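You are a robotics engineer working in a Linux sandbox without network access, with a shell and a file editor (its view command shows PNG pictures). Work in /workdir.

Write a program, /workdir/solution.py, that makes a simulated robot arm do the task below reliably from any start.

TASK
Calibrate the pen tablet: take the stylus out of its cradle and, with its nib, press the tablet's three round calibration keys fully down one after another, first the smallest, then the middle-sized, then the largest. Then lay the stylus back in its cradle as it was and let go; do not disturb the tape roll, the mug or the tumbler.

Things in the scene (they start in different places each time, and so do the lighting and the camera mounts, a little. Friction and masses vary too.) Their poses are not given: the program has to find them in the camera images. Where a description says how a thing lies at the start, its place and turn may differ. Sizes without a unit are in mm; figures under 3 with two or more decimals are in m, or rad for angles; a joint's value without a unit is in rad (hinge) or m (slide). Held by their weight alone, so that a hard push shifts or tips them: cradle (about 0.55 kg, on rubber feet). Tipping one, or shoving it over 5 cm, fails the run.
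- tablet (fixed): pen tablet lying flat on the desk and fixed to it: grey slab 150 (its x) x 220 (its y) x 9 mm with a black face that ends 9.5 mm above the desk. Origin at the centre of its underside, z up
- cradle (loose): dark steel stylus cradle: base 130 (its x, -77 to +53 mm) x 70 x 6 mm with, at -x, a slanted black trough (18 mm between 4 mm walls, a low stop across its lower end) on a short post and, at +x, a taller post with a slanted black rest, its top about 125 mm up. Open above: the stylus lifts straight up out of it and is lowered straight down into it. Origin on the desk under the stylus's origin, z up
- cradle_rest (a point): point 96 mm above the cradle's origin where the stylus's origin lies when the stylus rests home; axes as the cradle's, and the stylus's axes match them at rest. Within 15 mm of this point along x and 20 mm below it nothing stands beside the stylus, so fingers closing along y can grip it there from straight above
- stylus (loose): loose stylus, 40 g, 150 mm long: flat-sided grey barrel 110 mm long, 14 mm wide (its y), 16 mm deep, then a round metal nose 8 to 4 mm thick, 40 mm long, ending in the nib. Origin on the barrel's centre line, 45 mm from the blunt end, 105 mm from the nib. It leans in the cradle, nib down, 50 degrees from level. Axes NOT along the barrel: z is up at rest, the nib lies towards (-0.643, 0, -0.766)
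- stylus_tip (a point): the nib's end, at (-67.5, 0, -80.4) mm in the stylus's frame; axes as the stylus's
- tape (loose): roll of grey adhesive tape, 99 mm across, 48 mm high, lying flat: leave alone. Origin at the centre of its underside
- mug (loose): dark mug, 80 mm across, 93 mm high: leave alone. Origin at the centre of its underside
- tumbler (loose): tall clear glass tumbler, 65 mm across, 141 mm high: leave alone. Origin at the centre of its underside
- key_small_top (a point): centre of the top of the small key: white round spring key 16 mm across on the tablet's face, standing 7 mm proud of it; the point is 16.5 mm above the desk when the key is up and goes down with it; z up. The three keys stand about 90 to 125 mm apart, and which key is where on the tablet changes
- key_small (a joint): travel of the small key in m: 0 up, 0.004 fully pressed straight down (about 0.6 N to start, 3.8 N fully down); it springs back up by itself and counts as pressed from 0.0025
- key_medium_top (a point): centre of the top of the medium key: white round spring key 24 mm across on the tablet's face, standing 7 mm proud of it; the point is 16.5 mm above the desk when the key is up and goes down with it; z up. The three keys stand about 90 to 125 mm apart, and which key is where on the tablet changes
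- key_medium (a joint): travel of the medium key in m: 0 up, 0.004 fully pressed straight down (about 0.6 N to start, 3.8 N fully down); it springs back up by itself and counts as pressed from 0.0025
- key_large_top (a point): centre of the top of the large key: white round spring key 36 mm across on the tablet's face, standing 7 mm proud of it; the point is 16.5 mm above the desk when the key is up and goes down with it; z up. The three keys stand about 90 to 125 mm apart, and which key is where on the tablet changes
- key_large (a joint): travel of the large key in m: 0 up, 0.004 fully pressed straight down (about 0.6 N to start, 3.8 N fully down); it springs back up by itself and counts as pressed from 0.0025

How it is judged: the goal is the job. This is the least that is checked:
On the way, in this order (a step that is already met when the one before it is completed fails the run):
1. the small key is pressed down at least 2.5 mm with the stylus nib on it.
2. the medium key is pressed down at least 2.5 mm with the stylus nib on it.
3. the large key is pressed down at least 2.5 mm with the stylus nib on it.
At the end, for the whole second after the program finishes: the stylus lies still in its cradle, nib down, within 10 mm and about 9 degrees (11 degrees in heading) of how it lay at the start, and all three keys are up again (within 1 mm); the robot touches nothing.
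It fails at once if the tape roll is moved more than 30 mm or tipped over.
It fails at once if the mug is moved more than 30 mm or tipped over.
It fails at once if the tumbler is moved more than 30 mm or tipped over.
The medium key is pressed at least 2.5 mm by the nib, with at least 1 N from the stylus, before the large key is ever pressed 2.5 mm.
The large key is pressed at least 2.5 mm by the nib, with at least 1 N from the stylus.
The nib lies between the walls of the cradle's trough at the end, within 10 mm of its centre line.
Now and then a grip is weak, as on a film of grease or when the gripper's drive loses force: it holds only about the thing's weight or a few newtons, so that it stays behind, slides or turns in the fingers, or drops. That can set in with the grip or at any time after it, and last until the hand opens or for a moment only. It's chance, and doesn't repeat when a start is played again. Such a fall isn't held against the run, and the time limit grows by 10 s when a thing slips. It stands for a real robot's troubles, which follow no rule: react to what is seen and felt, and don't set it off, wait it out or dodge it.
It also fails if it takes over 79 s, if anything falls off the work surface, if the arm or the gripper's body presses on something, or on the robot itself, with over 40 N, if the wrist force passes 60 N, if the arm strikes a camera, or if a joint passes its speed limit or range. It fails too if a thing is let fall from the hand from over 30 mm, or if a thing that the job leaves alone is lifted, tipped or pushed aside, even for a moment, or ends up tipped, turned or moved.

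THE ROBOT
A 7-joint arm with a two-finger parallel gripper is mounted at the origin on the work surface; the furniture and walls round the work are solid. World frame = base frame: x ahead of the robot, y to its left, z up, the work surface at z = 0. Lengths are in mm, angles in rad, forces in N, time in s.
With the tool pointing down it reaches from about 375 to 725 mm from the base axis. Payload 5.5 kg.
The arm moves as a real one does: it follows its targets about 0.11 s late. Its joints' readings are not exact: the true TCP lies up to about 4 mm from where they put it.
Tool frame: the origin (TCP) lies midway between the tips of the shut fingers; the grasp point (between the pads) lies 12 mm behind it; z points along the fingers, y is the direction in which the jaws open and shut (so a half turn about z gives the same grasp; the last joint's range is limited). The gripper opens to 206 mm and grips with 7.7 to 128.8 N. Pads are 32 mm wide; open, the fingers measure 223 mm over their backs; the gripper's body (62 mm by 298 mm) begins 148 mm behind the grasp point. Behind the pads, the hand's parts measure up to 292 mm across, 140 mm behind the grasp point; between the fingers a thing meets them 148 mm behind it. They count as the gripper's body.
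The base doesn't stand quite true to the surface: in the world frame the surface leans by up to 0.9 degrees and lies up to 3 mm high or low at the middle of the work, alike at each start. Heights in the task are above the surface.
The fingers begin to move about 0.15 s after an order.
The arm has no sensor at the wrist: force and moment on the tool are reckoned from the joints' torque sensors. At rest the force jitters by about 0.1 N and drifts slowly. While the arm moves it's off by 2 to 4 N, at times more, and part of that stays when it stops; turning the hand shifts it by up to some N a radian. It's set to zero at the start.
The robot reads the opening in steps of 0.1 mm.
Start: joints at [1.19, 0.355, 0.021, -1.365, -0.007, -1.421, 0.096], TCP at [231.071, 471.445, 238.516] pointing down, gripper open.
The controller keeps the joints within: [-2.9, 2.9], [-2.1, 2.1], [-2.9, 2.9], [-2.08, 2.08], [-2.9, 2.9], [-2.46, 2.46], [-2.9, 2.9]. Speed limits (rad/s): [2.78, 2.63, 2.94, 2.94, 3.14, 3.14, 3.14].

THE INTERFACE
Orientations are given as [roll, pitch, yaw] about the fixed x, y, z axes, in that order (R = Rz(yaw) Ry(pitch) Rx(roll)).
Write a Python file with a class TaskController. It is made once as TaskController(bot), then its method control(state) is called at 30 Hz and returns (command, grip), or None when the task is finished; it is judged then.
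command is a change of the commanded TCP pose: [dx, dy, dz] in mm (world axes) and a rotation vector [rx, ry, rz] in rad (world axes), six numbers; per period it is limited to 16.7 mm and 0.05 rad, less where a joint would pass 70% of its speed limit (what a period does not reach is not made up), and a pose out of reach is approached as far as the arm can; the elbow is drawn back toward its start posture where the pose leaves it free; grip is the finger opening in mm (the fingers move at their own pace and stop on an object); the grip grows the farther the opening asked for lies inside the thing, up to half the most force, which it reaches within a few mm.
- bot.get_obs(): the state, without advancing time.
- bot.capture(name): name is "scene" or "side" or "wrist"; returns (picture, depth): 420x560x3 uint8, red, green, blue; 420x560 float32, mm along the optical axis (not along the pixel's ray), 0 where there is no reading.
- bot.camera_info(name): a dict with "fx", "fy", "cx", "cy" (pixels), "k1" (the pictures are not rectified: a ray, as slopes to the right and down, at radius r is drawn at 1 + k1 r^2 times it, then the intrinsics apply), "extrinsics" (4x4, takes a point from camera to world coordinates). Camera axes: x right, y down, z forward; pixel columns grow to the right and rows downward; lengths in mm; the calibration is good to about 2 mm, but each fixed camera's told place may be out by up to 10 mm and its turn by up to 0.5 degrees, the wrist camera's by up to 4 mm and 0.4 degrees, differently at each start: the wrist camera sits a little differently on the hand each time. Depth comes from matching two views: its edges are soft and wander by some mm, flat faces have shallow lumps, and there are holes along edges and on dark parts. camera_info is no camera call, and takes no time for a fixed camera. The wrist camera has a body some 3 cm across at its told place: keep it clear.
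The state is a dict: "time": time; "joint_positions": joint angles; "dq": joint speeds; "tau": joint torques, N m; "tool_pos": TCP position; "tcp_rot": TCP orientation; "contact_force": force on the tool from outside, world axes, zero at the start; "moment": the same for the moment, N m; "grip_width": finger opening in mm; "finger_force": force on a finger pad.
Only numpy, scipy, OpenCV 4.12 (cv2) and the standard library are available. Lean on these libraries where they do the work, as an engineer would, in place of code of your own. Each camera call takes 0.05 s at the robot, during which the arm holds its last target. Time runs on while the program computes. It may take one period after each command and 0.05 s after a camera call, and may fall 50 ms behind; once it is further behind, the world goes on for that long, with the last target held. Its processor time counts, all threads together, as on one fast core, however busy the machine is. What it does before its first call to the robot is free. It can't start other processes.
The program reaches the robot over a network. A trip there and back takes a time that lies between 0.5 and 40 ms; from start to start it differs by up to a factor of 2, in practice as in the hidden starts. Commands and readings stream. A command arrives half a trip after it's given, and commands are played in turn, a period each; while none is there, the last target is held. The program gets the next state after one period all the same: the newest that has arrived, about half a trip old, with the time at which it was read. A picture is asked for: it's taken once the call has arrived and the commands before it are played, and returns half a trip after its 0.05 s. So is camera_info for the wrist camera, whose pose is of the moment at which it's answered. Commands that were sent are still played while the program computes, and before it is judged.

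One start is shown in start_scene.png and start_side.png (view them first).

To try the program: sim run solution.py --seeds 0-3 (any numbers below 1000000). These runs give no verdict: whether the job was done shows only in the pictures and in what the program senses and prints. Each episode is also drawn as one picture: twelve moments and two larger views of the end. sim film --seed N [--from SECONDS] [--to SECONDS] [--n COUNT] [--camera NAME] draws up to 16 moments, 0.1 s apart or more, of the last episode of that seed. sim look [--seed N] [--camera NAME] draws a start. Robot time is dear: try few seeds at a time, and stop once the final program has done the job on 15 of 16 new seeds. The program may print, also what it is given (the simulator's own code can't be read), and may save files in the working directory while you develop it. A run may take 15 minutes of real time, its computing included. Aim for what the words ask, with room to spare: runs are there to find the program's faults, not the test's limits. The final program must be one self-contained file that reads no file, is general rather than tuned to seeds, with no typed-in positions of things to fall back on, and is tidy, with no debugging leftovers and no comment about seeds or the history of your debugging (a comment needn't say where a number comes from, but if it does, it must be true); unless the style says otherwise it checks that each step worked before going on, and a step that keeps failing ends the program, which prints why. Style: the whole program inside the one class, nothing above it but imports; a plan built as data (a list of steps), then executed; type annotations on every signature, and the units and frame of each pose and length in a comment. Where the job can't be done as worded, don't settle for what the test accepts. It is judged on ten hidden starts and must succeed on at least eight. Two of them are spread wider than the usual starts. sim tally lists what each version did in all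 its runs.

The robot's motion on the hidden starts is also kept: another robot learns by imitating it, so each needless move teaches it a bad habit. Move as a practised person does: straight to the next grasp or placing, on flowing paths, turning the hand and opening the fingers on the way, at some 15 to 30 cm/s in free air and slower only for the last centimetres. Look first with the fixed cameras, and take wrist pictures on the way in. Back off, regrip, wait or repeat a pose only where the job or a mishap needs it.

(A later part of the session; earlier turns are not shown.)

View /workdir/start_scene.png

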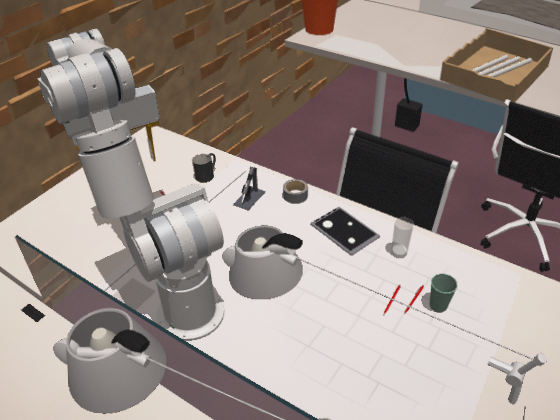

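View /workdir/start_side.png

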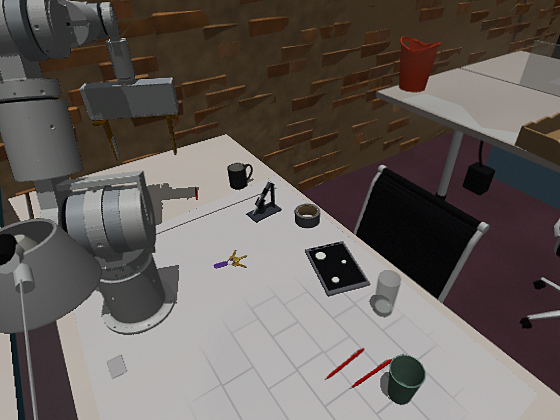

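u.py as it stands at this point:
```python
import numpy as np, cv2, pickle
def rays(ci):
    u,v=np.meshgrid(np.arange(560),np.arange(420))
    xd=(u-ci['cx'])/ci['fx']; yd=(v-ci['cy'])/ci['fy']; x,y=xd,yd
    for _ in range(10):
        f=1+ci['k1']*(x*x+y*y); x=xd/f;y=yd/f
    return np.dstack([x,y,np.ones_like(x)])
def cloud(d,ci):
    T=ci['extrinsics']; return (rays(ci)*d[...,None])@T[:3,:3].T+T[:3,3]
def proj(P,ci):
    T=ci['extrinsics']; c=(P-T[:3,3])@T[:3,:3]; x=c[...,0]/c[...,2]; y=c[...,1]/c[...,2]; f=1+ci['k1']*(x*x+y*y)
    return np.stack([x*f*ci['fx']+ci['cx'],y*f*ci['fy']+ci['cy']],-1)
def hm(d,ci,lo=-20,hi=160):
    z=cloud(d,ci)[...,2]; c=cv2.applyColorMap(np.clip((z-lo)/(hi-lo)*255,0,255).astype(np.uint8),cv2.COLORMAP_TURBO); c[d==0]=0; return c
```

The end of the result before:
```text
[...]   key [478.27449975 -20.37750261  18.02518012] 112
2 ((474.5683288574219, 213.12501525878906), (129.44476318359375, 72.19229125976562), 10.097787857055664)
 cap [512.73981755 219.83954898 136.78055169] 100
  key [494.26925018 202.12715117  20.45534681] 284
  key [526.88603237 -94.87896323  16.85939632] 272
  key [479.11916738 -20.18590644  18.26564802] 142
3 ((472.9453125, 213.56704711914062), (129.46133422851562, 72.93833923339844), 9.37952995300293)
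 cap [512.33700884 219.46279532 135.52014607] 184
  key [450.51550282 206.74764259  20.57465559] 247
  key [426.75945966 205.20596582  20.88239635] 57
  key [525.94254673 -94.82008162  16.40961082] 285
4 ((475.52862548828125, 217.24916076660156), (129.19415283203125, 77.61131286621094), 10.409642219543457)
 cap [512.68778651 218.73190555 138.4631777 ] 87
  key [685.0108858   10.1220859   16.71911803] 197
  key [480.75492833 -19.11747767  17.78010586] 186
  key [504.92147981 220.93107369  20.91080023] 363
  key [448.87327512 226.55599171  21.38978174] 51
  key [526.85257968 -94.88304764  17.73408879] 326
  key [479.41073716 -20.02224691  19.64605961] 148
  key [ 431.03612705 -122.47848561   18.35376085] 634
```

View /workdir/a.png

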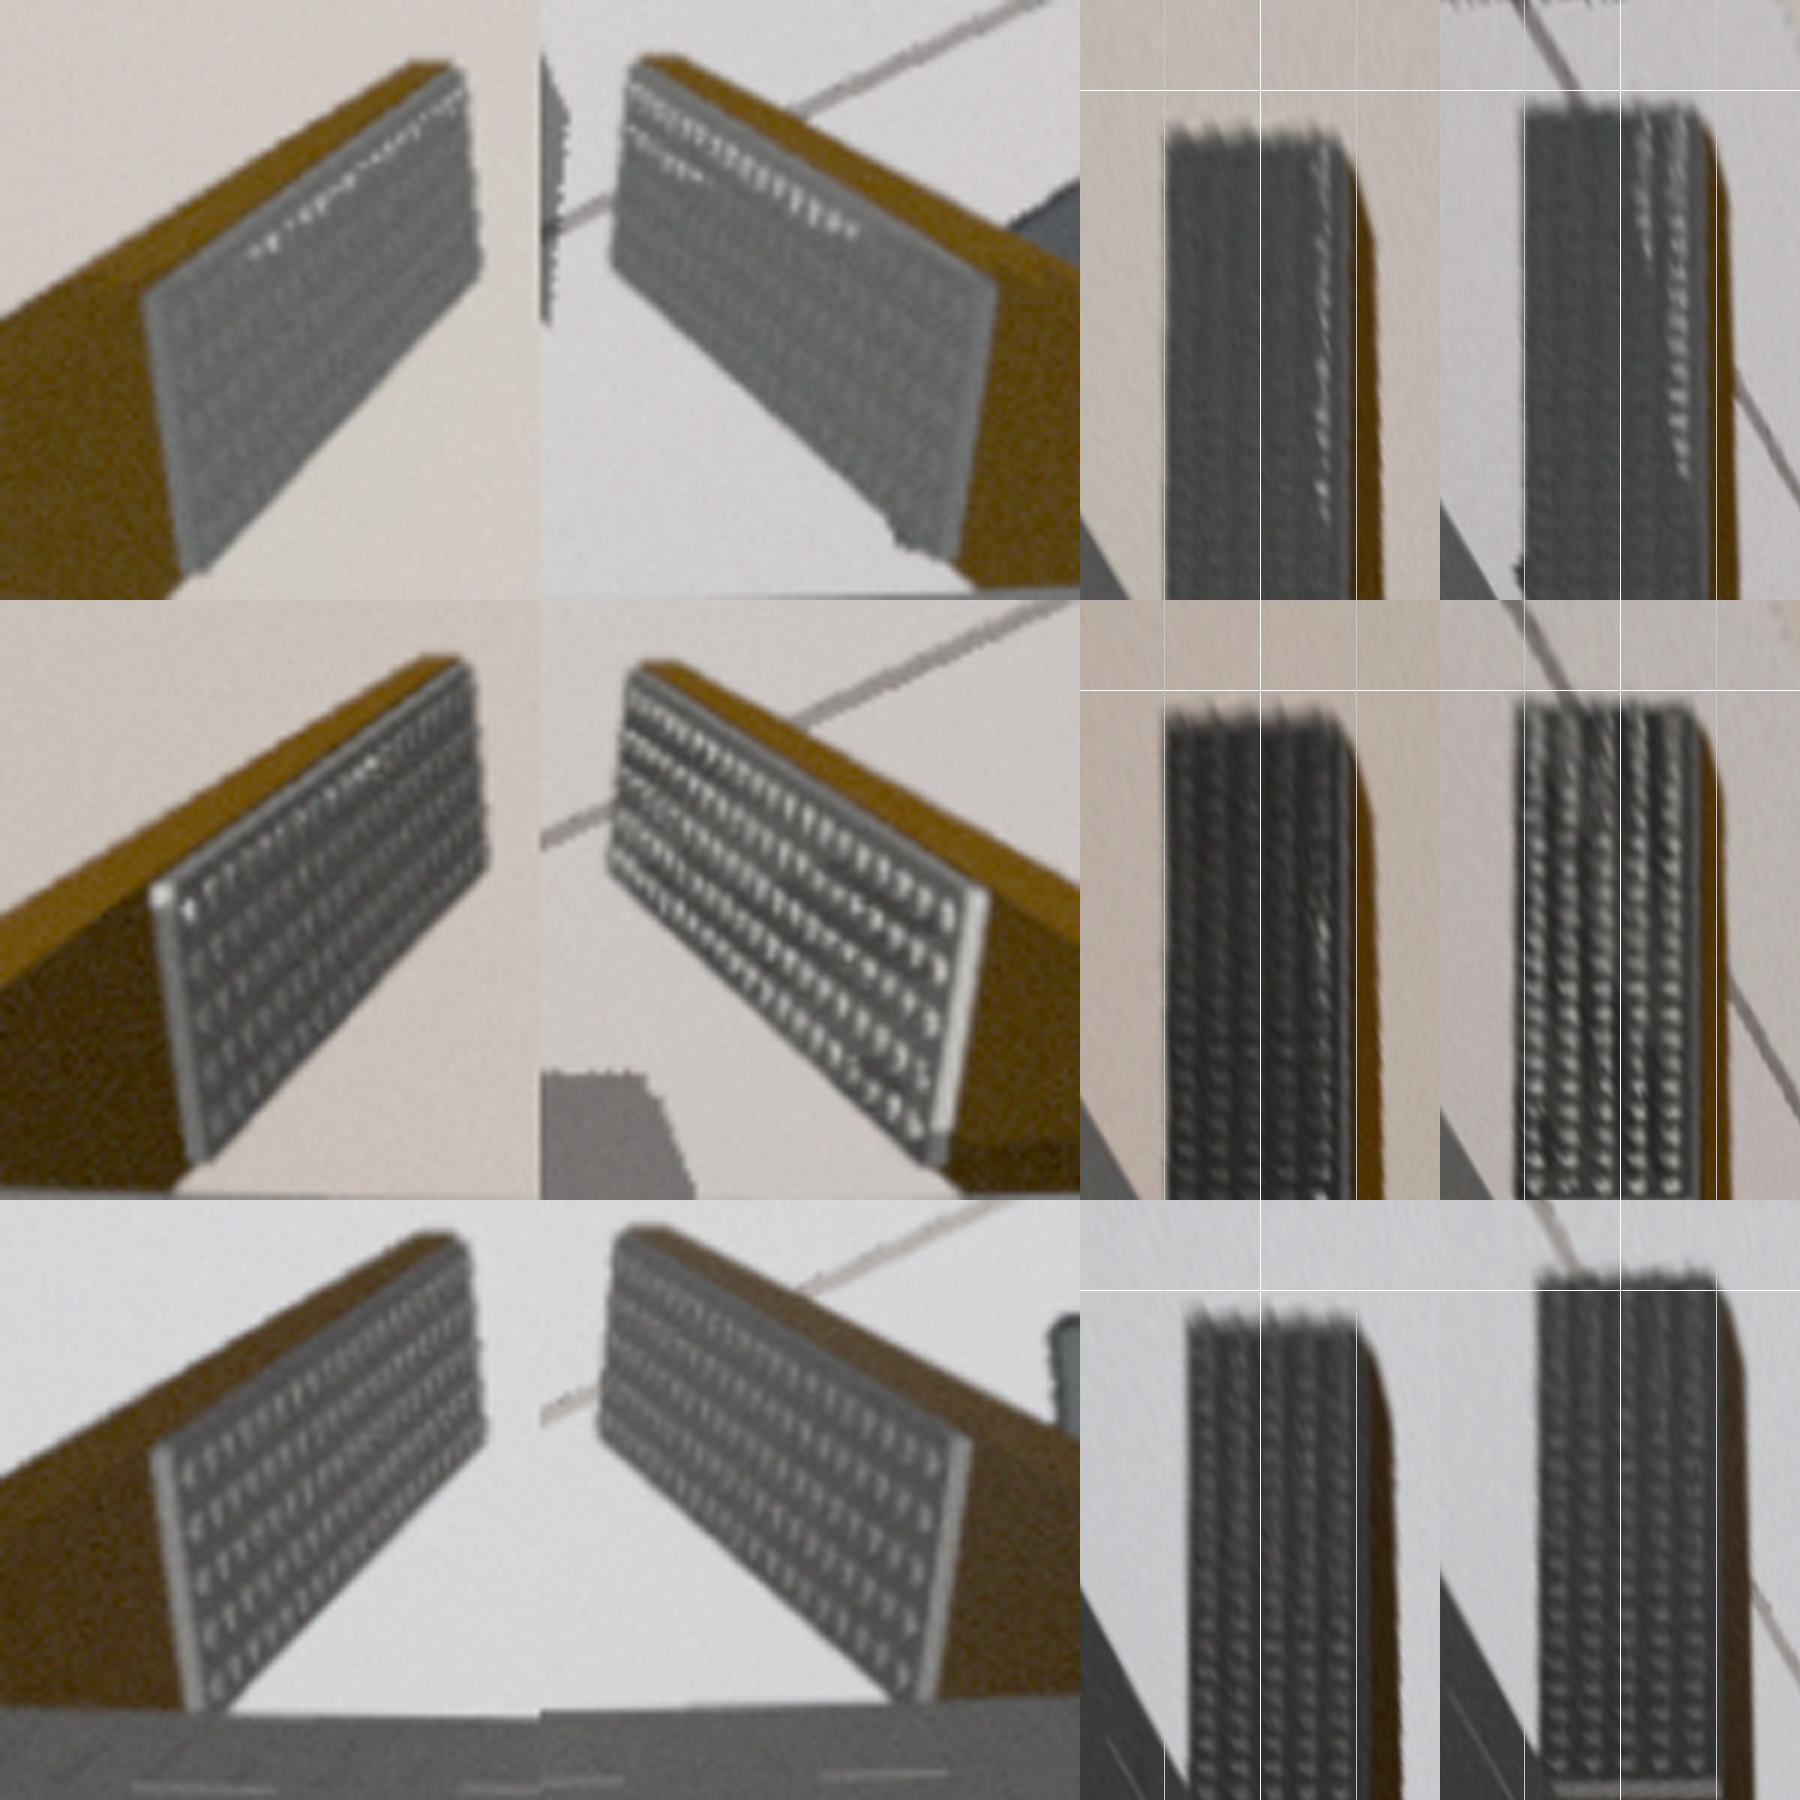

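```bash
cd /workdir; (cat pbase.py; cat <<'E'
    def run(s):
        s.grip=50; y=np.radians(9.7); R=s.rot(y); o=np.array([484.6,214.9,100.])
        yield from s.go(o+[0,0,70],R,150)
        yield from s.go(o+[0,0,-13],R,70)
        s.grip=0
        yield from s.wait(20); s.snap()
        yield from s.go(o+[0,0,50],R,70)
        for k,v,F in (([479.4,-20.1,19],10,10),([526.5,-94.9,17],20,8),([431,-122.5,18],15,16)):
            p=np.array(k)+[67.5*np.cos(y),67.5*np.sin(y),80.4-13]
            yield from s.move(p+[0,0,50],R,120)
            yield from s.go(p+[0,0,12],R,50)
            f0=s.st['contact_force'][2]
            for i in range(90):
                s.p[2]-=v/30; yield np.array([0,0,-v/30,0,0,0])
                if s.st['contact_force'][2]-f0>F: break
            yield from s.wait(8); s.snap()
            yield from s.go(p+[0,0,30],R,50)
        yield from s.move(s.p+[0,0,50],R,80)
        yield from s.go(o+[0,0,50],R,120)
        yield from s.go(o+[0,0,-12],R,50)
        s.grip=50
        yield from s.wait(15)
        yield from s.go(o+[0,0,70],R,80)
NAME='d/p1.pkl'
E
) > probe.py; sim run probe.py --seeds 0
cat > v6.py <<'E'
from u import *
from scipy.spatial.transform import Rotation as Ro
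log,pics=pickle.load(open('d/p1.pkl','rb'))
t=[]
for n,(im,d),ci,st in pics:
    a=(255*(im[175:325,250:330,::-1]/255.)**0.6).astype(np.uint8); c=cv2.applyColorMap(np.clip((d[175:325,250:330]-190)*1.2,0,255).astype(np.uint8),cv2.COLORMAP_TURBO); c[d[175:325,250:330]==0]=0
    t.append(cv2.resize(np.vstack([a,c]),None,fx=3,fy=3,interpolation=cv2.INTER_CUBIC))
while len(t)<16:t.append(t[0]*0)
cv2.imwrite('a.png',np.vstack([np.hstack(t[:8]),np.hstack(t[8:16])]))
np.set_printoptions(suppress=True,linewidth=200)
for i,(st,p,R,g) in enumerate(log):
  if p[2]<104 and i%2==0:  print(round(st['time'],2),p[2].round(1),st['tool_pos'][2].round(1),(st['tool_pos']-p)[:2].round(1),st['contact_force'].round(1),st['moment'].round(2),round(st['grip_width'],1),round(st['finger_force'],1))
E
python3 v6.py
```

View /workdir/a.png

```text
seed 0: ran (30.93 s, 0.07 s of it while the program computed)
  peaks (forces smoothed over 0.04 s; joint_speed as a share of its limit): {'wrist_N': 19.97, 'joint_speed': 0.19}
  printed:
    0 2.7667 2.8417 [ 1.01  1.74 -0.62] [ 0.62  0.46 -0.17 -1.43  0.08 -1.26  0.27] [ 2.46 -2.04 -1.29] 49.969 0.0
    1 4.3417 4.4083 [-0.16  0.42 -0.91] [ 0.58  0.51 -0.11 -1.58  0.06 -1.05  0.28] [ 2.75 -2.19 -0.01] 49.969 0.0
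    2 5.075 5.1417 [0.17 0.33 0.35] [ 0.57  0.51 -0.09 -1.59  0.05 -1.05  0.29] [ 2.42 -2.42 -1.41] 13.696 64.05730605125427
    3 6.375 6.45 [0.99 0.79 0.5 ] [ 0.55  0.44 -0.06 -1.5   0.03 -1.2   0.31] [ 3.82 -1.83 -2.3 ] 13.696 64.05528545379639
    4 9.45 9.5167 [ 0.19  0.36 -0.66] [ 0.1   0.51 -0.05 -1.53  0.03 -1.1  -0.12] [ 1.71 -3.2   0.23] 13.696 64.056715965271
    5 11.85 11.9167 [1.12 0.17 1.07] [ 0.09  0.53 -0.03 -1.57  0.02 -1.05 -0.11] [ 3.6  -1.82 15.72] 13.696 64.26691889762878
    6 13.0167 13.0833 [0.99 0.42 0.89] [ 0.08  0.49 -0.02 -1.52  0.01 -1.14 -0.11] [ 4.31 -1.89 -1.68] 13.696 64.2607319355011
    7 14.8833 14.95 [-0.2   1.53 -0.66] [-0.07  0.6   0.02 -1.38 -0.01 -1.16 -0.22] [ 2.7  -3.27 -0.42] 13.696 64.25998449325562
    8 16.2167 16.2833 [1.37 0.21 1.35] [-0.08  0.62  0.03 -1.4  -0.02 -1.12 -0.22] [ 4.51 -0.88 17.02] 13.696 64.35939073562622
    9 17.35 17.4167 [1.15 0.3  1.07] [-0.09  0.58  0.04 -1.36 -0.02 -1.2  -0.21] [ 3.66 -3.2  -1.29] 13.696 64.35615420341492
    10 19.3167 19.3833 [-0.53  0.41 -0.38] [-0.1   0.44 -0.04 -1.65  0.02 -1.05 -0.31] [ 3.77 -3.57 -0.66] 13.696 64.356769323349
    11 21.0833 21.1583 [1.7  0.2  1.33] [-0.1   0.47 -0.04 -1.68  0.02 -1.   -0.32] [ 6.28 -0.33 19.96] 13.696 64.39979195594788
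    12 22.2583 22.325 [0.66 0.6  1.02] [-0.1   0.42 -0.04 -1.63  0.02 -1.09 -0.31] [ 3.23 -1.95 -1.06] 13.696 64.39850091934204
    13 25.9583 26.025 [ 0.95 -0.84  0.62] [ 0.47  0.41  0.06 -1.54 -0.03 -1.2   0.36] [ 3.02 -2.71 -0.01] 13.696 64.39855456352234
    14 27.5917 27.6667 [-0.26  0.06  0.44] [ 0.5   0.47  0.01 -1.62 -0.01 -1.05  0.34] [ 3.88 -1.94 -0.27] 13.696 64.39895510673523
    15 29.5 29.5667 [-0.06  0.91  0.25] [ 0.5   0.4   0.01 -1.49 -0.   -1.25  0.34] [ 3.21 -2.69 -1.2 ] 49.969 0.0
seed 0 drawn, picture: /workdir/pics/film_8_0.png
1 run
3.67 99.0 110.8 [-0.3 -0.7] [ 2.5 -2.3 -0.3] [-0.36 -0.43 -0.14] 50.0 0.0
3.74 93.8 103.4 [-0.4 -0.9] [ 2.6 -2.2 -1. ] [-0.35 -0.43 -0.14] 50.0 0.0
3.81 90.2 97.1 [-0.3 -0.9] [ 3.  -3.1 -0.6] [-0.49 -0.51 -0.16] 50.0 0.0
3.88 88.0 92.5 [-0.3 -0.6] [ 2.8 -3.  -0.4] [-0.47 -0.46 -0.14] 50.0 0.0
3.94 87.1 89.4 [-0.2 -0.3] [ 2.5 -2.6 -0.3] [-0.41 -0.42 -0.14] 50.0 0.0
4.01 87.0 87.8 [-0.1  0.2] [ 2.5 -2.5  0.1] [-0.39 -0.41 -0.13] 50.0 0.0
4.08 87.0 87.3 [-0.1  0.8] [ 2.4 -2.4  0.5] [-0.35 -0.4  -0.14] 50.0 0.0
4.14 87.0 87.0 [-0.1  1.2] [ 2.5 -2.4  0.6] [-0.36 -0.44 -0.14] 50.0 0.0
4.21 87.0 86.8 [0.1 1. ] [ 2.7 -2.2  0.5] [-0.34 -0.46 -0.14] 50.0 0.0
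4.28 87.0 86.5 [0.1 0.7] [ 3.  -2.2  0.5] [-0.34 -0.5  -0.15] 50.0 0.0
4.34 87.0 86.1 [-0.2  0.4] [ 2.8 -2.2 -0. ] [-0.35 -0.46 -0.14] 50.0 0.0
4.47 87.0 85.5 [-0.6  0.1] [ 3.  -2.1 -0.3] [-0.35 -0.51 -0.16] 50.0 0.0
4.54 87.0 85.7 [-0.5  0. ] [ 2.9 -2.2 -0.3] [-0.36 -0.48 -0.15] 50.0 0.0
4.61 87.0 86.3 [-0.2  0. ] [ 2.6 -2.4 -0.4] [-0.41 -0.43 -0.13] 45.8 0.0
4.67 87.0 86.8 [0.  0.2] [ 2.4 -2.3 -0.8] [-0.42 -0.4  -0.13] 32.3 0.0
4.74 87.0 87.1 [0.1 0.4] [ 2.4 -2.4 -0.5] [-0.53 -0.43 -0.13] 16.0 0.2
4.81 87.0 87.3 [0.2 0.4] [ 2.3 -2.3 -1.3] [-0.42 -0.39 -0.12] 13.7 64.1
4.88 87.0 87.3 [0.1 0.4] [ 2.4 -2.4 -1.3] [-0.45 -0.4  -0.13] 13.7 64.1
4.94 87.0 87.4 [0.2 0.4] [ 2.4 -2.3 -1.4] [-0.43 -0.39 -0.14] 13.7 64.1
5.01 87.0 87.3 [0.2 0.3] [ 2.4 -2.4 -1.4] [-0.44 -0.38 -0.13] 13.7 64.1
5.08 87.0 87.4 [0.2 0.3] [ 2.4 -2.4 -1.4] [-0.43 -0.39 -0.13] 13.7 64.1
5.21 87.2 87.4 [0.2 0.4] [ 2.2 -2.5 -1.4] [-0.44 -0.37 -0.12] 13.7 64.1
5.28 88.6 87.5 [0.2 0.4] [ 2.1 -2.6 -1.5] [-0.46 -0.35 -0.13] 13.7 64.1
5.34 91.8 87.9 [0.6 0.4] [ 2.1 -2.3 -2. ] [-0.43 -0.34 -0.12] 13.7 64.1
5.41 97.0 89.1 [0.9 0.5] [ 3.7 -1.6 -2.2] [-0.36 -0.55 -0.14] 13.7 64.1
5.47 103.9 91.9 [-1.3 -0.5] [ 2.6 -2.5 -3.2] [-0.46 -0.46 -0.16] 13.7 64.1
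8.95 101.5 108.3 [-1.6  0.8] [ 2.  -3.1 -0.3] [-0.45 -0.4  -0.14] 13.7 64.1
9.02 99.2 102.7 [-2.1  0.6] [ 1.9 -3.3 -0.7] [-0.5  -0.33 -0.12] 13.7 64.1
9.08 98.4 99.3 [-2.   0.5] [ 1.6 -3.6 -0.6] [-0.56 -0.3  -0.11] 13.7 64.1
9.15 98.4 98.0 [-1.3  0.4] [ 1.9 -3.2 -0.6] [-0.49 -0.34 -0.12] 13.7 64.1
9.22 98.4 97.9 [-0.6  0.4] [ 1.9 -3.4  0.3] [-0.51 -0.32 -0.1 ] 13.7 64.1
9.28 98.4 97.9 [-0.3  0.4] [ 1.8 -3.3  0.6] [-0.5  -0.31 -0.11] 13.7 64.1
9.35 98.4 97.8 [-0.1  0.4] [ 2.  -3.2  0.3] [-0.49 -0.34 -0.11] 13.7 64.1
9.42 98.4 97.8 [0.1 0.4] [ 1.8 -3.3  0.2] [-0.51 -0.31 -0.1 ] 13.7 64.1
9.55 98.1 97.5 [0.1 0.4] [ 1.9 -3.3  0.1] [-0.52 -0.32 -0.11] 13.7 64.1
9.62 97.4 97.3 [-0.1  0.3] [ 1.9 -3.4  0.3] [-0.53 -0.33 -0.12] 13.7 64.1
9.68 96.7 96.9 [-0.1  0.3] [ 2.  -3.7  0.3] [-0.58 -0.33 -0.11] 13.7 64.1
9.75 96.1 96.4 [-0.1  0.3] [ 2.1 -3.9  0.2] [-0.6  -0.36 -0.13] 13.7 64.1
9.82 95.4 95.9 [-0.2  0.3] [ 2.3 -3.8  0.5] [-0.58 -0.38 -0.13] 13.7 64.1
9.88 94.7 95.4 [-0.2  0.4] [ 2.3 -3.9  0.6] [-0.59 -0.38 -0.14] 13.7 64.1
9.95 94.1 95.0 [-0.1  0.4] [ 2.3 -4.   1.1] [-0.6  -0.39 -0.14] 13.7 64.1
10.02 93.4 94.6 [0.1 0.4] [ 1.9 -4.1  1. ] [-0.63 -0.34 -0.12] 13.7 64.1
10.08 92.7 94.2 [0.2 0.3] [ 2.1 -3.7  1. ] [-0.56 -0.35 -0.13] 13.7 64.1
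10.15 92.1 93.8 [0.4 0.3] [ 2.4 -3.6  1.1] [-0.51 -0.41 -0.14] 13.7 64.1
10.22 91.4 93.4 [0.5 0.4] [ 2.3 -3.8  0.9] [-0.57 -0.4  -0.14] 13.7 64.1
10.28 90.7 93.0 [0.6 0.4] [ 2.5 -3.9  1. ] [-0.6  -0.42 -0.14] 13.7 64.1
10.35 90.1 92.6 [0.7 0.4] [ 2.4 -3.9  1.2] [-0.58 -0.4  -0.14] 13.7 64.1
10.42 89.4 92.2 [0.8 0.4] [ 2.4 -3.7  1.2] [-0.54 -0.42 -0.15] 13.7 64.1
10.48 88.7 91.9 [1.  0.4] [ 2.5 -3.4  1. ] [-0.48 -0.41 -0.14] 13.7 64.1
10.55 88.1 91.5 [1.1 0.4] [ 2.4 -3.3  1.1] [-0.49 -0.39 -0.13] 13.7 64.1
10.62 87.4 91.0 [1.2 0.5] [ 2.4 -3.4  1.4] [-0.48 -0.41 -0.14] 13.7 64.1
10.68 86.7 90.2 [1.1 0.4] [ 3.  -3.5  1.4] [-0.5  -0.49 -0.17] 13.7 64.1
10.75 86.1 89.0 [0.9 0.4] [ 2.6 -3.3  1.4] [-0.46 -0.46 -0.15] 13.7 64.1
10.82 85.4 87.7 [0.6 0.4] [ 2.8 -3.2  1.5] [-0.44 -0.47 -0.16] 13.7 64.1
10.88 84.7 86.6 [0.4 0.4] [ 2.7 -2.8  1.7] [-0.36 -0.46 -0.15] 13.7 64.1
10.95 84.1 85.7 [0.3 0.4] [ 2.9 -2.8  1. ] [-0.38 -0.49 -0.16] 13.7 64.1
11.02 83.4 84.9 [0.2 0.4] [ 3.2 -2.8  1.3] [-0.39 -0.53 -0.17] 13.7 64.1
11.08 82.7 84.3 [0.3 0.3] [ 2.9 -2.8  1.5] [-0.39 -0.44 -0.15] 13.7 64.1
11.15 82.1 83.6 [0.3 0.4] [ 2.6 -2.8  2. ] [-0.4  -0.37 -0.15] 13.7 64.1
11.22 81.4 83.0 [0.3 0.4] [ 2.5 -2.7  2.1] [-0.42 -0.33 -0.15] 13.7 64.1
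11.28 80.7 82.3 [0.3 0.3] [ 2.4 -2.8  2.6] [-0.41 -0.29 -0.14] 13.7 64.1
11.35 80.1 81.7 [0.4 0.4] [ 2.2 -2.5  3. ] [-0.37 -0.26 -0.13] 13.7 64.1
11.42 79.4 81.0 [0.4 0.4] [ 2.5 -2.7  3.4] [-0.37 -0.29 -0.14] 13.7 64.1
11.48 78.7 80.3 [0.4 0.4] [ 3.2 -2.3  6. ] [-0.32 -0.39 -0.14] 13.7 64.1
11.55 78.1 79.8 [0.7 0.4] [ 3.4 -1.7  9.7] [-0.19 -0.21 -0.17] 13.7 64.1
11.62 77.7 79.3 [0.9 0.4] [ 3.2 -1.3 13.1] [-0.1  -0.01 -0.18] 13.7 64.1
11.68 77.7 79.0 [1.  0.3] [ 3.7 -2.7 14.7] [-0.56 -0.04 -0.12] 13.7 64.3
11.75 77.7 78.9 [1.1 0.2] [ 3.7 -1.7 15.6] [-0.24  0.03 -0.17] 13.7 64.3
11.82 77.7 78.8 [1.1 0.2] [ 3.7 -1.8 15.6] [-0.3   0.05 -0.16] 13.7 64.3
11.95 77.8 78.8 [1.1 0.2] [ 4.  -1.8 16. ] [-0.3   0.01 -0.17] 13.7 64.3
12.02 78.4 78.7 [1.2 0.2] [ 3.9 -1.8 16. ] [-0.31  0.04 -0.17] 13.7 64.3
12.08 80.5 78.7 [1.2 0.2] [ 3.7 -1.7 16.1] [-0.26  0.11 -0.18] 13.7 64.3
12.15 84.3 78.7 [1.2 0.1] [ 3.4 -1.6 16. ] [-0.26  0.2  -0.18] 13.7 64.3
12.22 89.4 78.9 [0.7 0.1] [ 7.1 -1.7 14.1] [-0.35 -0.91 -0.14] 13.7 64.3
12.28 95.5 80.8 [-1.7  0. ] [ 3.2 -2.1  0.8] [-0.37 -0.53 -0.14] 13.7 64.3
12.35 101.7 85.2 [-3.6  0.1] [ 2.  -1.5 -2.5] [-0.28 -0.37 -0.13] 13.7 64.3
14.35 101.3 110.0 [-1.   0.9] [ 3.2 -2.4 -0.4] [-0.36 -0.55 -0.17] 13.7 64.3
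14.42 98.1 103.4 [-1.5  1.5] [ 3.3 -3.  -0.3] [-0.46 -0.57 -0.17] 13.7 64.3
14.48 96.6 98.7 [-1.7  1.8] [ 3.1 -3.2 -0.7] [-0.49 -0.54 -0.17] 13.7 64.3
14.55 96.4 96.2 [-1.4  1.8] [ 2.5 -3.3 -0.6] [-0.49 -0.45 -0.14] 13.7 64.3
14.62 96.4 95.7 [-0.8  1.8] [ 2.9 -3.4  0.3] [-0.55 -0.48 -0.14] 13.7 64.3
14.68 96.4 95.7 [-0.4  1.8] [ 2.7 -3.1 -0.3] [-0.51 -0.45 -0.14] 13.7 64.3
14.75 96.4 95.7 [-0.3  1.8] [ 2.5 -3.2 -0.3] [-0.51 -0.43 -0.14] 13.7 64.3
14.82 96.4 95.7 [-0.3  1.8] [ 2.6 -3.2 -0.3] [-0.52 -0.44 -0.14] 13.7 64.3
14.88 96.4 95.7 [-0.2  1.5] [ 2.7 -3.3 -0.4] [-0.52 -0.48 -0.15] 13.7 64.3
15.02 95.1 95.8 [-0.1  1.1] [ 2.4 -2.9 -0.6] [-0.48 -0.43 -0.15] 13.7 64.3
15.08 93.7 95.8 [0.6 1. ] [ 2.4 -2.9 -0.3] [-0.5  -0.41 -0.14] 13.7 64.3
15.15 92.4 95.4 [1.2 0.9] [ 2.  -3.1 -0.1] [-0.51 -0.35 -0.11] 13.7 64.3
15.22 91.1 94.6 [1.2 0.8] [ 2.3 -3.3  0.1] [-0.51 -0.38 -0.13] 13.7 64.3
15.28 89.7 93.6 [0.9 0.7] [ 2.6 -3.   0. ] [-0.49 -0.43 -0.14] 13.7 64.3
15.35 88.4 92.8 [0.7 0.5] [ 2.7 -3.4  0.3] [-0.53 -0.45 -0.15] 13.7 64.3
15.42 87.1 91.6 [0.8 0.4] [ 2.3 -3.4  0.2] [-0.53 -0.4  -0.13] 13.7 64.3
15.48 85.7 89.9 [0.8 0.4] [ 2.1 -3.3  0.3] [-0.52 -0.36 -0.12] 13.7 64.3
15.55 84.4 88.0 [0.7 0.4] [ 2.4 -3.8 -0.2] [-0.6  -0.41 -0.13] 13.7 64.3
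15.62 83.1 86.2 [0.5 0.3] [ 3.5 -3.5  0.2] [-0.55 -0.58 -0.18] 13.7 64.3
15.68 81.7 84.5 [0.3 0.3] [ 4.  -3.  -0.2] [-0.47 -0.65 -0.2 ] 13.7 64.3
15.75 80.4 83.0 [0.2 0.2] [ 4.4 -2.7  1.3] [-0.4  -0.73 -0.22] 13.7 64.3
15.82 79.1 81.7 [0.3 0.2] [ 3.9 -2.5  1.9] [-0.36 -0.58 -0.2 ] 13.7 64.3
15.88 77.7 80.4 [0.4 0.2] [ 3.5 -2.2  3.1] [-0.32 -0.43 -0.17] 13.7 64.3
15.95 76.4 79.2 [0.5 0.3] [ 4.7 -1.1  8.9] [-0.13 -0.61 -0.19] 13.7 64.3
16.02 76.4 78.2 [1.  0.2] [ 5.  -0.3 16. ] [ 0.1  -0.26 -0.23] 13.7 64.3
16.08 76.4 77.8 [1.3 0.2] [ 5.1 -0.7 18.1] [-0.02 -0.16 -0.22] 13.7 64.3
16.15 76.4 77.7 [1.3 0.2] [ 4.1 -0.6 17.7] [-0.02  0.12 -0.22] 13.7 64.3
16.22 76.4 77.8 [1.4 0.2] [ 4.5 -0.9 17. ] [-0.16 -0.04 -0.19] 13.7 64.4
16.35 76.6 77.7 [1.4 0.1] [ 4.2 -0.6 17.4] [-0.03  0.04 -0.2 ] 13.7 64.4
16.42 78.1 77.7 [1.4 0.1] [ 4.2 -0.6 17.4] [-0.    0.07 -0.2 ] 13.7 64.4
16.48 81.3 77.7 [1.4 0.1] [ 4.  -0.5 17.3] [-0.    0.15 -0.22] 13.7 64.4
16.55 86.2 77.7 [1.4 0.1] [ 6.4 -0.4 18. ] [-0.02 -0.56 -0.2 ] 13.7 64.4
16.62 92.2 78.6 [-0.3  0.2] [ 4.8 -2.2  4.8] [-0.48 -0.62 -0.14] 13.7 64.4
16.68 98.6 81.8 [-2.7  0.6] [ 3. -2. -2.] [-0.42 -0.52 -0.15] 13.7 64.4
18.82 100.5 107.4 [-1.2 -1.2] [ 2.7 -2.2 -1.1] [-0.38 -0.49 -0.16] 13.7 64.4
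18.88 98.2 101.8 [-2.1 -1.3] [ 3.7 -3.4 -1.1] [-0.55 -0.65 -0.2 ] 13.7 64.4
18.95 97.4 98.3 [-2.1 -1.1] [ 4.1 -3.7 -1.3] [-0.6  -0.7  -0.22] 13.7 64.4
19.02 97.4 97.0 [-1.4 -0.7] [ 3.7 -3.8 -1. ] [-0.61 -0.64 -0.2 ] 13.7 64.4
19.08 97.4 97.0 [-0.7 -0.3] [ 3.9 -3.8 -0.5] [-0.63 -0.67 -0.21] 13.7 64.4
19.15 97.4 97.0 [-0.6 -0. ] [ 4.  -3.7 -0.4] [-0.62 -0.68 -0.2 ] 13.7 64.4
19.22 97.4 97.0 [-0.5  0.2] [ 3.8 -3.4 -0.5] [-0.58 -0.65 -0.2 ] 13.7 64.4
19.28 97.4 97.0 [-0.5  0.4] [ 3.8 -3.5 -0.6] [-0.59 -0.65 -0.21] 13.7 64.4
19.42 96.9 97.0 [-0.5  0.4] [ 3.7 -3.7 -0.6] [-0.63 -0.63 -0.2 ] 13.7 64.4
19.48 95.9 97.0 [-0.4  0.4] [ 3.3 -3.5 -0.8] [-0.59 -0.58 -0.2 ] 13.7 64.4
19.55 94.9 97.0 [0.6 0.3] [ 3.8 -3.  -0.6] [-0.5  -0.64 -0.19] 13.7 64.4
19.62 93.9 97.1 [1.7 0.2] [ 4.  -2.6 -0.4] [-0.42 -0.66 -0.2 ] 13.7 64.4
19.68 92.9 96.8 [2.4 0.1] [ 3.7 -2.4  0.2] [-0.38 -0.59 -0.18] 13.7 64.4
19.75 91.9 95.8 [2.2 0.1] [ 3.8 -2.4  0.4] [-0.35 -0.63 -0.19] 13.7 64.4
19.82 90.9 94.3 [1.5 0.2] [ 3.8 -2.8  0.4] [-0.41 -0.65 -0.2 ] 13.7 64.4
19.88 89.9 92.7 [0.8 0.3] [ 3.7 -2.4  0. ] [-0.36 -0.65 -0.2 ] 13.7 64.4
19.95 88.9 91.2 [0.4 0.3] [ 3.7 -2.5  0.5] [-0.36 -0.65 -0.19] 13.7 64.4
20.02 87.9 90.0 [0.3 0.4] [ 3.8 -2.1  0.5] [-0.3  -0.65 -0.2 ] 13.7 64.4
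20.08 86.9 88.9 [0.3 0.3] [ 3.8 -1.6  0.6] [-0.2  -0.66 -0.19] 13.7 64.4
20.15 85.9 87.9 [0.4 0.3] [ 3.9 -1.8  0.8] [-0.21 -0.65 -0.19] 13.7 64.4
20.22 84.9 87.0 [0.4 0.3] [ 3.6 -2.   0.7] [-0.27 -0.62 -0.19] 13.7 64.4
20.28 83.9 85.9 [0.3 0.3] [ 3.5 -2.3  0.5] [-0.32 -0.61 -0.19] 13.7 64.4
20.35 82.9 84.9 [0.3 0.3] [ 3.6 -2.5  0.5] [-0.36 -0.61 -0.18] 13.7 64.4
20.42 81.9 83.9 [0.2 0.3] [ 4.  -2.6  1.2] [-0.37 -0.67 -0.2 ] 13.7 64.4
20.48 80.9 82.9 [0.3 0.3] [ 4.5 -2.5  1.6] [-0.36 -0.73 -0.22] 13.7 64.4
20.55 79.9 82.0 [0.3 0.3] [ 4.6 -2.6  2.2] [-0.37 -0.7  -0.24] 13.7 64.4
20.62 78.9 81.0 [0.4 0.3] [ 4.7 -2.1  3. ] [-0.29 -0.68 -0.24] 13.7 64.4
20.68 77.9 80.0 [0.4 0.3] [ 4.8 -2.2  3.4] [-0.29 -0.66 -0.25] 13.7 64.4
20.75 76.9 79.1 [0.6 0.3] [ 5.8 -1.3 10. ] [-0.05 -0.73 -0.26] 13.7 64.4
20.82 75.9 78.3 [1.  0.3] [ 5.5 -0.6 15.8] [ 0.13 -0.37 -0.28] 13.7 64.4
20.88 75.9 77.7 [1.3 0.3] [ 6.2 -0.4 20. ] [ 0.17 -0.28 -0.28] 13.7 64.4
20.95 75.9 77.3 [1.6 0.2] [ 6.7 -0.3 19.6] [ 0.17 -0.59 -0.26] 13.7 64.4
21.02 75.9 77.2 [1.7 0.2] [ 6.2 -0.3 20. ] [ 0.14 -0.4  -0.26] 13.7 64.4
21.08 75.9 77.2 [1.7 0.2] [ 6.3 -0.3 20. ] [ 0.16 -0.43 -0.26] 13.7 64.4
21.23 76.1 77.2 [1.7 0.2] [ 6.5 -0.3 20. ] [ 0.16 -0.48 -0.26] 13.7 64.4
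21.29 77.5 77.2 [1.7 0.2] [ 6.5 -0.3 20. ] [ 0.15 -0.49 -0.26] 13.7 64.4
21.36 80.5 77.3 [1.7 0.2] [ 6.5 -0.2 20.1] [ 0.18 -0.51 -0.26] 13.7 64.4
21.43 85.1 77.3 [1.5 0.2] [ 8.9 -0.1 20.2] [ 0.16 -1.22 -0.24] 13.7 64.4
21.49 90.9 78.2 [-0.5  0.6] [ 3.9 -1.7  4.7] [-0.38 -0.3  -0.19] 13.7 64.4
21.56 97.3 81.4 [-3.1  1.1] [ 4.  -2.4 -2.7] [-0.57 -0.67 -0.2 ] 13.7 64.4
21.62 103.5 87.2 [-4.   1.4] [ 3.2 -2.6 -4.1] [-0.56 -0.59 -0.2 ] 13.7 64.4
26.82 102.7 111.6 [-0.5 -0. ] [ 3.1 -3.8  0.2] [-0.59 -0.55 -0.18] 13.7 64.4
26.89 97.9 105.7 [-0.4  0. ] [ 2.6 -3.2 -0.4] [-0.54 -0.43 -0.14] 13.7 64.4
26.96 94.0 100.5 [-0.4  0.1] [ 2.6 -2.7 -0.5] [-0.44 -0.45 -0.14] 13.7 64.4
27.02 91.1 96.0 [-0.4  0.1] [ 3.4 -2.4 -0.3] [-0.35 -0.58 -0.18] 13.7 64.4
27.09 89.2 92.6 [-0.4  0.1] [ 3.7 -2.5 -1. ] [-0.42 -0.61 -0.19] 13.7 64.4
27.16 88.3 90.2 [-0.3  0.1] [ 3.7 -2.6 -0.7] [-0.38 -0.64 -0.19] 13.7 64.4
27.23 88.0 88.9 [-0.1  0.2] [ 3.5 -2.1 -0.6] [-0.33 -0.59 -0.18] 13.7 64.4
27.29 88.0 88.5 [0.1 0.3] [ 4.  -2.1 -0.6] [-0.35 -0.66 -0.2 ] 13.7 64.4
27.36 88.0 88.5 [0.2 0.3] [ 3.8 -2.3 -0.5] [-0.39 -0.64 -0.2 ] 13.7 64.4
27.43 88.0 88.5 [0.1 0.3] [ 3.9 -2.2 -0.4] [-0.36 -0.66 -0.2 ] 13.7 64.4
27.49 88.0 88.5 [-0.   0.2] [ 4.  -2.1 -0.4] [-0.35 -0.66 -0.2 ] 13.7 64.4
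27.56 88.0 88.5 [-0.2  0.1] [ 3.8 -2.2 -0.3] [-0.34 -0.64 -0.19] 13.7 64.4
27.7 88.0 88.1 [-0.6 -0.1] [ 3.8 -2.  -0.7] [-0.33 -0.65 -0.2 ] 13.7 64.4
27.77 88.0 87.9 [-0.7 -0.2] [ 3.8 -2.1 -0.7] [-0.36 -0.63 -0.19] 13.7 64.4
27.83 88.0 87.8 [-0.8 -0.2] [ 4.4 -2.   0.2] [-0.31 -0.87 -0.19] 13.9 11.1
27.9 88.0 87.7 [-1.  -0.3] [ 3.5 -1.9 -0.2] [-0.3  -0.61 -0.19] 24.1 0.0
27.97 88.0 87.7 [-1.1 -0.4] [ 3.3 -2.1 -0.2] [-0.33 -0.57 -0.18] 39.4 0.0
28.03 88.0 87.7 [-0.9 -0.3] [ 3.3 -2.1 -0.1] [-0.35 -0.57 -0.17] 47.4 0.0
28.1 88.0 87.9 [-0.5 -0.1] [ 3.5 -2.2 -0.1] [-0.36 -0.58 -0.19] 49.3 0.0
28.17 88.0 88.1 [-0.1  0.1] [ 3.2 -2.  -0.5] [-0.35 -0.53 -0.16] 49.9 0.0
28.23 88.2 88.3 [0.2 0.3] [ 3.  -2.3 -0.8] [-0.42 -0.49 -0.16] 50.0 0.0
28.3 89.6 88.4 [0.3 0.4] [ 2.9 -2.2 -1. ] [-0.41 -0.49 -0.15] 50.0 0.0
28.37 92.7 88.7 [0.8 0.7] [ 2.7 -2.6 -0.8] [-0.44 -0.47 -0.17] 50.0 0.0
28.43 98.0 89.6 [1.3 1. ] [ 3.8 -2.  -1.5] [-0.41 -0.61 -0.17] 50.0 0.0
```

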